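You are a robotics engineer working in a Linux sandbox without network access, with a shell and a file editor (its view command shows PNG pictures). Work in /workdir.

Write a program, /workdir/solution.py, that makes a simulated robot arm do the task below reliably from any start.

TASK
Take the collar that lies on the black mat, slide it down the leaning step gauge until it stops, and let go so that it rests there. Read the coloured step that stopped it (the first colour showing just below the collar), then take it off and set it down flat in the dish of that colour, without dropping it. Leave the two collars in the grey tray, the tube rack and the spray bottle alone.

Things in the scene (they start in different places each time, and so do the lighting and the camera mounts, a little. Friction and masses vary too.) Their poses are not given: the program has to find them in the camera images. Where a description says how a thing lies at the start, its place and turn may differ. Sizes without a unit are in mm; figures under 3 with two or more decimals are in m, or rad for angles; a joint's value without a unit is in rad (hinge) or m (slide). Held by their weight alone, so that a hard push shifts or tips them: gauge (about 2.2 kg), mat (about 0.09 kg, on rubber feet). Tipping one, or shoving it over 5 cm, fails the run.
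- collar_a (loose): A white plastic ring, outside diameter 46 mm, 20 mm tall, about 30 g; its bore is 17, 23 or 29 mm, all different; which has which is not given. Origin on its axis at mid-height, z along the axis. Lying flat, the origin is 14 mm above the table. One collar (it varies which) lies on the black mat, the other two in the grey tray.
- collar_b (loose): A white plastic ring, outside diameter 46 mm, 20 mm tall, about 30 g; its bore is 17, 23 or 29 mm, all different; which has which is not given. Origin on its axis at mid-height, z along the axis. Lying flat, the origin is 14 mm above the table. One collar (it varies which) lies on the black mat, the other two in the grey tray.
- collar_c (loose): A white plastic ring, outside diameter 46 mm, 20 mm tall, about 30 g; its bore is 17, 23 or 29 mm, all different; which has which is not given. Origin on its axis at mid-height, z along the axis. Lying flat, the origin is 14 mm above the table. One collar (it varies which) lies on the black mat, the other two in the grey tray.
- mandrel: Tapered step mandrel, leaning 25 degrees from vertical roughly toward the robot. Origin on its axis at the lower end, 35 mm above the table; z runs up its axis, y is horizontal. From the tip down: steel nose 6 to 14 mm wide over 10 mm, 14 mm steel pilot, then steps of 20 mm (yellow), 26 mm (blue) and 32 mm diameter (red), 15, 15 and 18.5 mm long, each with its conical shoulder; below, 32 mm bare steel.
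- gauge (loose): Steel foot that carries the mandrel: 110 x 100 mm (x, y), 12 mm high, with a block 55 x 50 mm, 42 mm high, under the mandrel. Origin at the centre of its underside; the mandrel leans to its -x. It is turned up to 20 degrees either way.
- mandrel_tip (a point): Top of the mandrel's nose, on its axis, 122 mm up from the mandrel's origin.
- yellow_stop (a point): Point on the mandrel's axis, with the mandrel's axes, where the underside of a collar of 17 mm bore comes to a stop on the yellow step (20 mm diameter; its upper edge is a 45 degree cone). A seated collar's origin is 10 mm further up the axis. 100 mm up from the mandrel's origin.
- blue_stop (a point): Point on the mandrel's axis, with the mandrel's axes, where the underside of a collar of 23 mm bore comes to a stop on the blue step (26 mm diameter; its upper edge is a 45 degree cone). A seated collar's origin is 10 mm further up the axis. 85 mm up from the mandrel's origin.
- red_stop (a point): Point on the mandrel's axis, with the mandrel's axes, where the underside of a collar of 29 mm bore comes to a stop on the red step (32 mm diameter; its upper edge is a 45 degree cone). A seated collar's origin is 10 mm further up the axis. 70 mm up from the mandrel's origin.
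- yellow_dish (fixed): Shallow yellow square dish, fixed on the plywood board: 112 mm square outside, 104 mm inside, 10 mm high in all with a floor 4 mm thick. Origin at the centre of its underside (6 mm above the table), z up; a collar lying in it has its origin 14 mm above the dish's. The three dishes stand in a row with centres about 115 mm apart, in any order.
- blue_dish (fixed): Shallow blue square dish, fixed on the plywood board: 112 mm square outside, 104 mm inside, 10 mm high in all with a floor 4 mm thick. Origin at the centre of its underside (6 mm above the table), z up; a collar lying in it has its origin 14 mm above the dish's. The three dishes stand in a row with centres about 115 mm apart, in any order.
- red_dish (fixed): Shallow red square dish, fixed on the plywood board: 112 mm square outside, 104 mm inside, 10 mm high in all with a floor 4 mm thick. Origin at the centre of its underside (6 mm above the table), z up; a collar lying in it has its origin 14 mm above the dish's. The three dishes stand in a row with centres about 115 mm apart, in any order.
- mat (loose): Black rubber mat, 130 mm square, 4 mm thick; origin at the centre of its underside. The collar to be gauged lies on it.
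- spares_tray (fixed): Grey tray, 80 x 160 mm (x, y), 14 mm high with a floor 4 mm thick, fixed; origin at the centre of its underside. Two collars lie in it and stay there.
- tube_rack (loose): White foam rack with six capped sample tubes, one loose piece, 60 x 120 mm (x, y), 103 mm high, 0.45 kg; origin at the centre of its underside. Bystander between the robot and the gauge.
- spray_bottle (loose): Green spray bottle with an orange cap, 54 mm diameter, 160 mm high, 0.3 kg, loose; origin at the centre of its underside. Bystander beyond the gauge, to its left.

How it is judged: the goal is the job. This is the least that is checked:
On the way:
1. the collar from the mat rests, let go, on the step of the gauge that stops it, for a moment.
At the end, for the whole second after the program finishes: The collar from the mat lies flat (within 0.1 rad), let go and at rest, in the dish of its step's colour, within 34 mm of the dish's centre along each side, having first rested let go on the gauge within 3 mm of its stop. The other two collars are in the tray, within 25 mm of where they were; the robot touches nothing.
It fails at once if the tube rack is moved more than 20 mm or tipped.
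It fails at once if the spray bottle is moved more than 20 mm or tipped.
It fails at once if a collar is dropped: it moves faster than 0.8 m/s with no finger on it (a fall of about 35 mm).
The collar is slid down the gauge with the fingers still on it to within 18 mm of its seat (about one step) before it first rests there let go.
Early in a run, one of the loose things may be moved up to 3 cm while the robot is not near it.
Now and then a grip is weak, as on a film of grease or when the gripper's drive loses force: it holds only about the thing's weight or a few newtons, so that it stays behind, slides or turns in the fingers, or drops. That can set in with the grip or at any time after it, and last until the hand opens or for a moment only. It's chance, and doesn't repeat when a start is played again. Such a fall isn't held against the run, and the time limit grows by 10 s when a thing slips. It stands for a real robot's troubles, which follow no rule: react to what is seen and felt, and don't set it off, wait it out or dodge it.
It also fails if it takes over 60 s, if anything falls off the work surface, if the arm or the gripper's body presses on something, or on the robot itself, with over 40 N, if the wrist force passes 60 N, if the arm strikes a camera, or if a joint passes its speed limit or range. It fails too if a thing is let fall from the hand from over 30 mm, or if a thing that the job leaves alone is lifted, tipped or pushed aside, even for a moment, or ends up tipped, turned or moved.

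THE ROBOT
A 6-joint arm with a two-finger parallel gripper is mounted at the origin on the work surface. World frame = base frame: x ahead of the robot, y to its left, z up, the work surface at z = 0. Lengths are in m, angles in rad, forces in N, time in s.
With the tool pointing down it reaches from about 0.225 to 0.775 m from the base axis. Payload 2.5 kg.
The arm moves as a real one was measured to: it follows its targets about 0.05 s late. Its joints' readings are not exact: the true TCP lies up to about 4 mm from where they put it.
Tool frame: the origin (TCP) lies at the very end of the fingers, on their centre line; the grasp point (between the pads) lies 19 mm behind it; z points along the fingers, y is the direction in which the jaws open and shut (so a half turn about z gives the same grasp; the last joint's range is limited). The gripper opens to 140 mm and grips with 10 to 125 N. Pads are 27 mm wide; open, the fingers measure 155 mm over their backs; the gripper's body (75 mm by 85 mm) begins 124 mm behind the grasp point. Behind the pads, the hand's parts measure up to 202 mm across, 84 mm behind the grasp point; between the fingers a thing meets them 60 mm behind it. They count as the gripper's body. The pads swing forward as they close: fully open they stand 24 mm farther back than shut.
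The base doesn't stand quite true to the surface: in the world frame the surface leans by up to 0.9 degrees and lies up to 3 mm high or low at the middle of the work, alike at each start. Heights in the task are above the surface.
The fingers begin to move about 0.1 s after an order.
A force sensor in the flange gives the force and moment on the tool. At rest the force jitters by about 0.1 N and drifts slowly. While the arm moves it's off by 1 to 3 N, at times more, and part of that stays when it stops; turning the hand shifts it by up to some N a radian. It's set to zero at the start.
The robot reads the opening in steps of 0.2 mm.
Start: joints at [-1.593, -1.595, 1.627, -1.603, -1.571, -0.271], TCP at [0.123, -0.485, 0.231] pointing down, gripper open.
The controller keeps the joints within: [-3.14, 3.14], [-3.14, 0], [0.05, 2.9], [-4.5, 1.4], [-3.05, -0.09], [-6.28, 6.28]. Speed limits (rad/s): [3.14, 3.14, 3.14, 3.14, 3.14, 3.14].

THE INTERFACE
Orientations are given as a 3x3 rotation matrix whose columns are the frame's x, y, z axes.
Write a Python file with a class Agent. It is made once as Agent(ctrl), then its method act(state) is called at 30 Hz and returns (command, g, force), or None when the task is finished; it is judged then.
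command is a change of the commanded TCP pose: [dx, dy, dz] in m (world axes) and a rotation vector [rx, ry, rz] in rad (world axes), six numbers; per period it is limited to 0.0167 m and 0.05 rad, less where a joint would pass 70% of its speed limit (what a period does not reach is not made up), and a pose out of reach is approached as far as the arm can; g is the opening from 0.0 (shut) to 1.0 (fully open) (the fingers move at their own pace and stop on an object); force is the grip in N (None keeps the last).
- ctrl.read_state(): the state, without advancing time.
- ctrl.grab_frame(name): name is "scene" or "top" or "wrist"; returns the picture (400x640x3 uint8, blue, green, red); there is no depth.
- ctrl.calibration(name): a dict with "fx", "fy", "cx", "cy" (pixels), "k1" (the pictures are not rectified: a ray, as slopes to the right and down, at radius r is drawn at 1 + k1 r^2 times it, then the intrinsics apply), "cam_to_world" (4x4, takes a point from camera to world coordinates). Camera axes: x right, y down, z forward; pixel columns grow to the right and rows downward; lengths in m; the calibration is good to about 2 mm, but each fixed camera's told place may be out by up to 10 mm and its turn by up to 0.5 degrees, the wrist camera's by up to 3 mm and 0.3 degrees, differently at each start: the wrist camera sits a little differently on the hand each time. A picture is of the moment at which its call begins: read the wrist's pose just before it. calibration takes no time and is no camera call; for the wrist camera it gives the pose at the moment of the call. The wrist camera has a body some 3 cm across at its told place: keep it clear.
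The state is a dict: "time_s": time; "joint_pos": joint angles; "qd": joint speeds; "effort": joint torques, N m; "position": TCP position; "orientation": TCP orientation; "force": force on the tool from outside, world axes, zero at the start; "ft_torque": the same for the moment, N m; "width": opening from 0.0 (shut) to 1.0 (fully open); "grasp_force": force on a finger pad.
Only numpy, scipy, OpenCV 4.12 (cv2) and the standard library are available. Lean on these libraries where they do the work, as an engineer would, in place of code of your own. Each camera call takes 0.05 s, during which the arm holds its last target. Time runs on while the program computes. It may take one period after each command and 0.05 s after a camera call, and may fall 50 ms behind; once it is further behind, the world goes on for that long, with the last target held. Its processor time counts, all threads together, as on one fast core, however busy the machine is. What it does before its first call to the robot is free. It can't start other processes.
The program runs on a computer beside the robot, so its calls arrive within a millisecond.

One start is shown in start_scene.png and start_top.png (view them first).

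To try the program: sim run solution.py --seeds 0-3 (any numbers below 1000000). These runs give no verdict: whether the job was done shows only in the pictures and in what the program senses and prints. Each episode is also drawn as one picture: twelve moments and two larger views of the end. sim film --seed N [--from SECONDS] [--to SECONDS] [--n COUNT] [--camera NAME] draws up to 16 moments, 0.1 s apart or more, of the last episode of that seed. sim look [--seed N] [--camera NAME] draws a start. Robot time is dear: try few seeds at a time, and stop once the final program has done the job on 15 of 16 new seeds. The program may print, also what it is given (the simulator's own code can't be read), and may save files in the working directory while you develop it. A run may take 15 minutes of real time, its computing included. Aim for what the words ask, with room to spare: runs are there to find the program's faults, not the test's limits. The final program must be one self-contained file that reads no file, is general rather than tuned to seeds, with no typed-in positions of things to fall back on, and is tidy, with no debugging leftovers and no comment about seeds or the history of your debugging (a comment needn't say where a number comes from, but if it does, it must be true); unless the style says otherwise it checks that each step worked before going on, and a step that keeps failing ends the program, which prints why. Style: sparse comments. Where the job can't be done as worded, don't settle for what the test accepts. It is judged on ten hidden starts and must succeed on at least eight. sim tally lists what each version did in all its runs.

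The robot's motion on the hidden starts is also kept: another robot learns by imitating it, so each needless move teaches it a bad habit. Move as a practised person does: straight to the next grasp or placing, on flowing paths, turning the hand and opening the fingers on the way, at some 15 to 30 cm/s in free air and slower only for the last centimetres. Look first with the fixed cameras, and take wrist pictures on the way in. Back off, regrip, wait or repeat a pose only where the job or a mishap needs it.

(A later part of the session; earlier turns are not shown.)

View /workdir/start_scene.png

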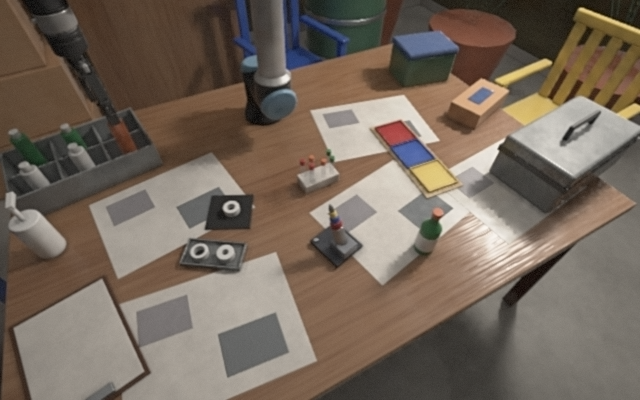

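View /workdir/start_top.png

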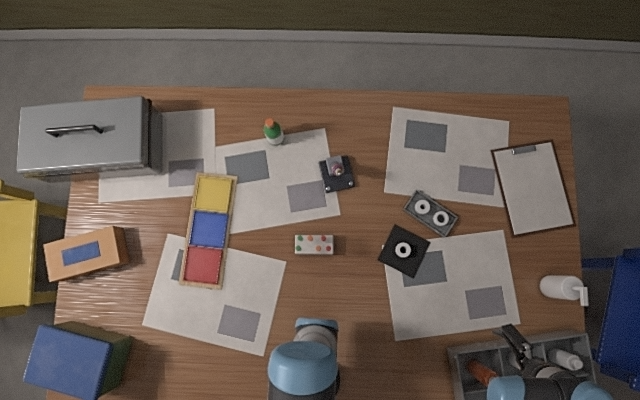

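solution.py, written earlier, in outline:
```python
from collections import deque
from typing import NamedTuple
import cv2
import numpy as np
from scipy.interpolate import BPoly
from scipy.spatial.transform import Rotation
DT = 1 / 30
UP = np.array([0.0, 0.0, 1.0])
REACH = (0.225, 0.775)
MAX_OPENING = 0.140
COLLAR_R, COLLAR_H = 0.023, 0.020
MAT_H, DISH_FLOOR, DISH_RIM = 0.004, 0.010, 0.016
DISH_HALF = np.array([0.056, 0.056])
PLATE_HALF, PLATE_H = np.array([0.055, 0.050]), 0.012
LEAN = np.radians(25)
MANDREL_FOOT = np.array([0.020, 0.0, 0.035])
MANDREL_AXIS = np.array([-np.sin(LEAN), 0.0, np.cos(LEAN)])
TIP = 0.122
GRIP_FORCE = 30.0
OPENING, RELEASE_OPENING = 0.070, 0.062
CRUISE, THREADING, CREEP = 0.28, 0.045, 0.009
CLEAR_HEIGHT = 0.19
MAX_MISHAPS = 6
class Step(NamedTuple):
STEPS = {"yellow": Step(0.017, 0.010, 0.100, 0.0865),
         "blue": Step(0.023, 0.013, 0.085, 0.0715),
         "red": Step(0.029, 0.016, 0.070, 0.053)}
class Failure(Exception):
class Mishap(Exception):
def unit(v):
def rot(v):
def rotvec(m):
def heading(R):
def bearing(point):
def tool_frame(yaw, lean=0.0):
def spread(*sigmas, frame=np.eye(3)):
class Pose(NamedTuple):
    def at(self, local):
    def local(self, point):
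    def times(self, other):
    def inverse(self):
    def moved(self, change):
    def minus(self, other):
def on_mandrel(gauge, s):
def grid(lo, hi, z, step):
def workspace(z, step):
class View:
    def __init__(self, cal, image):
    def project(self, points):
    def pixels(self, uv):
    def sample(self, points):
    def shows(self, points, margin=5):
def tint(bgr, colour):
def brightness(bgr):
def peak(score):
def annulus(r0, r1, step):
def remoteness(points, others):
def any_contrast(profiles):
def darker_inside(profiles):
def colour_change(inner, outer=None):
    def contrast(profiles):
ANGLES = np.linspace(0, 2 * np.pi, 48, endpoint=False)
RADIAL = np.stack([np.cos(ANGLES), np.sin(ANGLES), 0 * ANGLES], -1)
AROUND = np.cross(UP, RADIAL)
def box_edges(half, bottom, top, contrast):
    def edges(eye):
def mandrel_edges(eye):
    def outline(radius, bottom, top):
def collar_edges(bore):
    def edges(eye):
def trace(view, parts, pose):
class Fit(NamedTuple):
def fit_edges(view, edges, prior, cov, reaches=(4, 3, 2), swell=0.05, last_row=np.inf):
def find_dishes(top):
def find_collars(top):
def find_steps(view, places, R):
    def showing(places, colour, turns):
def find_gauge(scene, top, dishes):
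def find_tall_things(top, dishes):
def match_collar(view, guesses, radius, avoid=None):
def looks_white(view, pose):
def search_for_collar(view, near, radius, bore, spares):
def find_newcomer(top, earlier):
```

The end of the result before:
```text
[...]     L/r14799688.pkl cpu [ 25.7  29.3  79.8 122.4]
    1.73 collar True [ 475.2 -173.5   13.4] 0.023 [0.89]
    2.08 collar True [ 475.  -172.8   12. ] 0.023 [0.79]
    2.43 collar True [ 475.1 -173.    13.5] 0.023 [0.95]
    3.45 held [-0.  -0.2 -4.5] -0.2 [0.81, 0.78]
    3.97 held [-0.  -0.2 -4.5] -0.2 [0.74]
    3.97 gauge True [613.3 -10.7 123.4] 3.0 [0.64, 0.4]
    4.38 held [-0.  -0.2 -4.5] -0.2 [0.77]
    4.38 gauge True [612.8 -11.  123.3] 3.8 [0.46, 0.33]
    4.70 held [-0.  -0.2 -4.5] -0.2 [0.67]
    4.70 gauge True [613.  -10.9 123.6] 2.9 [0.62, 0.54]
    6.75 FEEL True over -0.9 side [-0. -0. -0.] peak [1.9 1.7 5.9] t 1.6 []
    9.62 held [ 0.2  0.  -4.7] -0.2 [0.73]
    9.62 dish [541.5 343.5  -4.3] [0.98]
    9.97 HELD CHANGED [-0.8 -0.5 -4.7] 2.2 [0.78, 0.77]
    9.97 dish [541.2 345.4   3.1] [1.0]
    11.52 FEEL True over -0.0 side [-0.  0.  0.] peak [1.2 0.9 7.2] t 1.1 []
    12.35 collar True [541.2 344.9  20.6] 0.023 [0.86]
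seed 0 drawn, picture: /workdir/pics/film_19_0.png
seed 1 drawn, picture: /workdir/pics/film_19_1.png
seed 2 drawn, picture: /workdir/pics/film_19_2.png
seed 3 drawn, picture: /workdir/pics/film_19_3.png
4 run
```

```bash
cd /workdir; cat > t4.py <<'E'
from solution import *
import pickle,sys
np.set_printoptions(precision=1,suppress=True,linewidth=190)
def draw(view,c,size,Z,models=()):
    u=view.project(c);x0,y0=(u-size/2).round()
    im=cv2.warpAffine(view.image,np.array([[Z,0,-x0*Z],[0,Z,-y0*Z]],float),(size*Z,size*Z),flags=cv2.INTER_CUBIC).clip(0,255).astype('u1')
    for e,p,col in models:
        for a in trace(view,e(p.local(view.eye)),p)[1]: cv2.circle(im,tuple(((a-(x0,y0))*Z).round().astype(int)),1,col,-1)
    return im
if __name__=='__main__':
  o=[]
  for f in sys.argv[1:]:
    log,pics,notes=pickle.load(open(f,'rb'))
    k=[i for i,p in enumerate(pics) if p[0]=='scene'][1]
    n,st,cal,im,I=pics[k];g=Pose(*I['gauge']);C=Pose(*I['collar']);e=collar_edges(I['bore'])
    o.append(draw(View(cal,im),on_mandrel(g,.08).p,60,8))
    for j in (1,2,3):
        n,st,cal,im,_=pics[k+j];v=View(cal,im);tool=Pose(st['position'],st['orientation'])
        if j==1: h=tool.inverse().times(C)
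        P=tool.times(h)
        F=fit_edges(v,e,P,spread(.003,.003,.002,.1,.1,.01,frame=tool.R),swell=.5)
        print(f,j,h.p*1e3,F.pose.minus(P)[:3]@tool.R*1e3,np.degrees(F.pose.minus(P)[3:]@tool.R),round(F.support,2))
        o.append(draw(v,P.p,120,4,[(e,F.pose,(0,255,0))]))
  cv2.imwrite('o.png',np.vstack([np.hstack(o[i:i+4]) for i in range(0,len(o),4)]))
E
python3 t4.py L/r14799268.pkl L/r14800660.pkl L/r14807918.pkl L/r14799688.pkl
python3 - <<'E'
import pickle,numpy as np
np.set_printoptions(precision=1,suppress=True,linewidth=190)
log=pickle.load(open('L/r14800660.pkl','rb'))[0]
for i,(st,p,R,g) in enumerate(log):
    if 6.3<st['time_s']<8.9 or (4.9<st['time_s']<6.3 and i%2): print('%.2f'%st['time_s'],p*1e3,st['force']@R,'%.1f %.1f'%(st['width']*140,st['grasp_force']))
E
```

View /workdir/o.png

```text
L/r14799268.pkl 1 [-0.1  0.1 -3.5] [-1.8  0.3 -0.7] [-0.3  1.8  0. ] 0.78
L/r14799268.pkl 2 [-0.1  0.1 -3.5] [-1.7  0.2 -0.9] [-0.4  2.1  0. ] 0.74
L/r14799268.pkl 3 [-0.1  0.1 -3.5] [-1.7  0.2 -0.9] [0.5 2.2 0. ] 0.79
L/r14800660.pkl 1 [-0.3 -2.8 -3.2] [-2.  -0.   0.8] [ 1.9  4.3 -0. ] 0.77
L/r14800660.pkl 2 [-0.3 -2.8 -3.2] [-1.   0.4  1.1] [ 3.  -8.6 -0.1] 0.51
L/r14800660.pkl 3 [-0.3 -2.8 -3.2] [-1.1  0.7  0.9] [ 3.1 -8.6  0. ] 0.44
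L/r14807918.pkl 1 [-0.4  0.  -2.6] [-2.2 -0.  -0.1] [-0.4  3.  -0. ] 0.81
L/r14807918.pkl 2 [-0.4  0.  -2.6] [-2.3 -0.   1.8] [-0.1  1.1  0. ] 0.7
L/r14807918.pkl 3 [-0.4  0.  -2.6] [-2.2  0.1  1.8] [-0.8  1.6  0. ] 0.76
L/r14799688.pkl 1 [ 0.2  0.1 -4.8] [-0.9 -0.2 -0.3] [-1.8  3.2 -0. ] 0.78
L/r14799688.pkl 2 [ 0.2  0.1 -4.8] [-1.2 -0.4  1.2] [-1.5  2.9  0. ] 0.71
L/r14799688.pkl 3 [ 0.2  0.1 -4.8] [-1.1 -0.5  0.1] [-0.9  2.2 -0. ] 0.78
4.93 [516.7  46.6 194.3] [ 1.3 -7.9 -1.4] 43.2 29.7
5.05 [521.4  54.4 189.8] [-0.1 -7.  -2.9] 43.2 29.7
5.12 [525.6  57.8 182.8] [ 2.5 -8.5 -1.9] 43.2 29.7
5.18 [529.4  58.8 174.9] [ 2.8 -8.5 -2.6] 43.2 29.7
5.25 [532.3  59.6 168.6] [ 1.1 -8.6  1. ] 43.2 29.7
5.32 [534.4  60.1 164.1] [ 1.7 -7.9 -1.4] 43.2 29.7
5.38 [535.3  60.4 162.1] [ 1.1 -7.3 -0.3] 43.2 29.7
5.45 [536.5  60.8 159.4] [ 1.4 -7.2 -1.6] 43.2 29.7
5.52 [537.7  61.1 156.7] [ 2.3 -7.8 -1.9] 43.2 29.7
5.58 [538.9  61.5 154.1] [ 1.8 -7.7 -1.2] 43.2 29.7
5.65 [540.   61.9 151.5] [ 1.6 -7.8 -0.1] 43.2 29.7
5.72 [541.2  62.3 148.8] [ 0.9 -7.7 -0.8] 43.2 29.7
5.78 [542.4  62.7 146.2] [ 1.9 -7.4 -0.7] 43.2 29.7
5.85 [543.5  63.1 143.5] [ 1.5 -7.6 -1.2] 43.2 29.7
5.92 [544.7  63.5 140.9] [ 1.2 -8.5 -1.2] 43.2 29.7
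5.98 [545.7  63.8 138.6] [-0.1 -7.5 -1.8] 43.2 29.7
6.05 [546.5  64.1 136.8] [ 2.5 -7.  -1.4] 43.2 29.7
6.12 [547.1  64.3 135.5] [ 1.8 -8.1 -0.7] 43.2 29.7
6.18 [547.5  64.4 134.6] [ 1.5 -7.8 -1.2] 43.2 29.7
6.25 [547.8  64.5 133.9] [ 1.8 -8.5 -1.5] 43.2 29.7
6.32 [548.   64.6 133.4] [ 0.9 -8.3 -0.9] 43.2 29.7
6.35 [548.1  64.6 133.1] [ 0.8 -7.9 -1. ] 43.2 29.7
6.38 [548.2  64.6 132.9] [ 1.  -8.1 -1.2] 43.2 29.7
6.42 [548.4  64.7 132.6] [ 1.5 -8.1 -1.5] 43.2 29.7
6.45 [548.5  64.7 132.3] [ 1.6 -8.  -1.1] 43.2 29.7
6.48 [548.6  64.8 132.1] [ 1.8 -7.6 -0.7] 43.2 29.7
6.52 [548.7  64.8 131.8] [ 1.8 -7.4 -1.2] 43.2 29.7
6.55 [548.8  64.8 131.5] [ 2.4 -8.2 -1. ] 43.2 29.7
6.58 [549.   64.9 131.3] [ 2.1 -7.9 -1.1] 43.2 29.7
6.62 [549.1  64.9 131. ] [ 2.1 -7.9 -0.9] 43.2 29.7
6.65 [549.2  65.  130.7] [ 2.3 -7.8 -1.1] 43.2 29.7
6.68 [549.3  65.  130.4] [ 1.7 -7.7 -1.2] 43.2 29.7
6.72 [549.4  65.  130.2] [ 1.7 -7.5 -1.5] 43.2 29.7
6.75 [549.6  65.1 129.9] [ 2.2 -7.7 -1.2] 43.2 29.7
6.78 [549.7  65.1 129.6] [ 1.8 -7.9 -1.2] 43.2 29.7
6.82 [549.8  65.2 129.4] [ 2.  -8.1 -0.9] 43.2 29.7
6.85 [549.9  65.2 129.1] [ 1.8 -8.9 -2.3] 43.2 29.8
6.88 [549.9  65.2 129.1] [ 1.3 -9.5 -4.5] 43.2 30.0
6.92 [549.9  65.2 129.1] [  0.2 -10.1  -6.6] 43.2 30.1
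6.95 [549.8  65.2 129.1] [ 0.7 -9.9 -6.8] 43.2 30.2
6.98 [549.8  65.3 129.1] [ 0.7 -9.5 -6.2] 43.2 30.1
7.02 [549.8  65.3 129.1] [ 1.3 -9.2 -5.8] 43.2 30.1
7.05 [549.8  65.3 129.1] [ 1.2 -9.  -5.1] 43.2 30.0
7.08 [549.8  65.3 129.1] [ 1.4 -9.2 -5.6] 43.2 30.0
7.12 [549.8  65.3 129.1] [ 1.  -9.3 -5.5] 43.2 30.0
7.15 [549.8  65.3 129.1] [ 2.6 -7.8 -1.3] 49.1 0.0
7.18 [549.8  65.3 129.1] [ 2.  -7.7 -1.1] 57.3 0.0
7.22 [549.8  65.3 129.1] [ 2.6 -8.  -1.2] 61.6 0.0
7.25 [549.8  65.3 129.1] [ 2.1 -7.7 -1.3] 61.9 0.0
7.28 [549.8  65.3 129.1] [ 2.5 -7.6 -1.1] 61.9 0.0
7.32 [549.8  65.3 129.1] [ 2.4 -7.5 -1.5] 61.9 0.0
7.35 [549.8  65.3 129.1] [ 2.1 -7.4 -1.2] 61.9 0.0
7.38 [549.8  65.3 129.1] [ 2.4 -7.7 -1.3] 61.9 0.0
7.42 [549.8  65.3 129.1] [ 2.  -7.6 -1.2] 61.9 0.0
7.45 [549.8  65.3 129.1] [ 2.4 -7.5 -1.1] 61.9 0.0
7.48 [549.8  65.3 129.1] [ 2.3 -7.8 -1.3] 61.9 0.0
7.52 [549.8  65.3 129.1] [ 2.2 -7.7 -1.4] 61.9 0.0
7.55 [549.8  65.3 129.1] [ 2.3 -7.6 -1.2] 61.9 0.0
7.58 [549.8  65.3 129.1] [ 2.2 -7.5 -1.4] 61.9 0.0
7.62 [549.8  65.3 129.1] [ 2.1 -7.9 -1.2] 61.9 0.0
7.65 [549.8  65.3 129.1] [ 2.3 -7.6 -1.2] 61.9 0.0
7.68 [549.8  65.3 129.1] [ 2.3 -7.5 -1.4] 61.9 0.0
7.72 [549.8  65.3 129.1] [ 2.4 -7.6 -1.4] 61.9 0.0
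7.75 [549.8  65.3 129.1] [ 2.3 -7.4 -1.4] 61.9 0.0
7.78 [549.8  65.3 129.1] [ 2.1 -7.5 -1.2] 61.9 0.0
7.92 [549.8  65.3 129.1] [ 2.1 -7.6 -1.3] 61.9 0.0
7.95 [549.8  65.3 129.1] [ 2.3 -7.6 -1.2] 61.9 0.0
7.98 [549.8  65.3 129.1] [ 2.2 -7.4 -1.3] 61.9 0.0
8.02 [549.8  65.3 129.1] [ 2.4 -7.6 -1.5] 61.9 0.0
8.05 [549.8  65.3 129.1] [ 2.4 -7.8 -1.3] 61.9 0.0
8.08 [549.8  65.3 129.1] [ 2.4 -7.4 -1.4] 61.9 0.0
8.12 [549.8  65.3 129.1] [ 2.2 -7.5 -1.5] 56.1 0.0
8.15 [549.8  65.3 129.1] [ 2.4 -7.7 -1.3] 47.9 0.0
8.18 [549.4  65.1 130. ] [ 2.1 -8.6 -3.8] 43.1 32.4
8.22 [549.1  65.  130.9] [ 2.3 -8.4 -0.6] 43.1 32.2
8.25 [548.4  64.8 132.3] [ 1.6 -8.2 -0.7] 43.1 32.1
8.28 [547.4  64.4 134.7] [ 1.6 -7.9 -0.9] 43.1 32.1
8.32 [546.   64.  137.7] [ 1.3 -7.3  0.3] 43.1 32.1
8.35 [544.3  63.4 141.5] [ 0.8 -7.8  0.3] 43.1 32.1
8.38 [542.4  62.8 146. ] [ 2.1 -8.  -0.3] 43.1 32.1
8.42 [540.2  62.1 151. ] [ 2.5 -7.7 -0.1] 43.1 32.1
8.45 [538.1  61.4 155.7] [ 2.6 -7.6  1.5] 43.1 32.1
8.48 [536.  61. 160.] [ 2.5 -8.   0.9] 43.1 32.1
8.52 [533.3  61.9 163.5] [ 1.3 -8.1 -1.3] 43.1 32.1
8.55 [529.9  64.1 166.8] [ 2.2 -7.1 -1.6] 43.1 32.1
8.58 [525.8  67.4 169.7] [ 2.5 -6.6 -0.1] 43.1 32.1
8.62 [521.2  71.6 172.3] [ 2.2 -6.6  0.7] 43.1 32.1
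8.65 [516.1  76.7 174.5] [ 1.9 -5.9 -0.8] 43.1 32.1
8.68 [510.6  82.6 176.4] [ 2.1 -6.1  0.5] 43.1 32.1
8.72 [504.6  89.1 178. ] [ 1.3 -6.2 -0. ] 43.1 32.1
8.75 [498.6  96.  179.3] [ 2.6 -6.1 -0.6] 43.1 32.1
8.78 [492.7 102.9 180.2] [ 2.7 -6.4  0.1] 43.1 32.1
8.82 [486.8 109.9 180.9] [ 1.9 -5.6 -0.9] 43.1 32.2
8.85 [480.9 117.  181.4] [ 2.3 -6.  -1.4] 43.1 32.2
8.88 [475.1 124.2 181.6] [ 1.2 -6.  -0.8] 43.1 32.2
```

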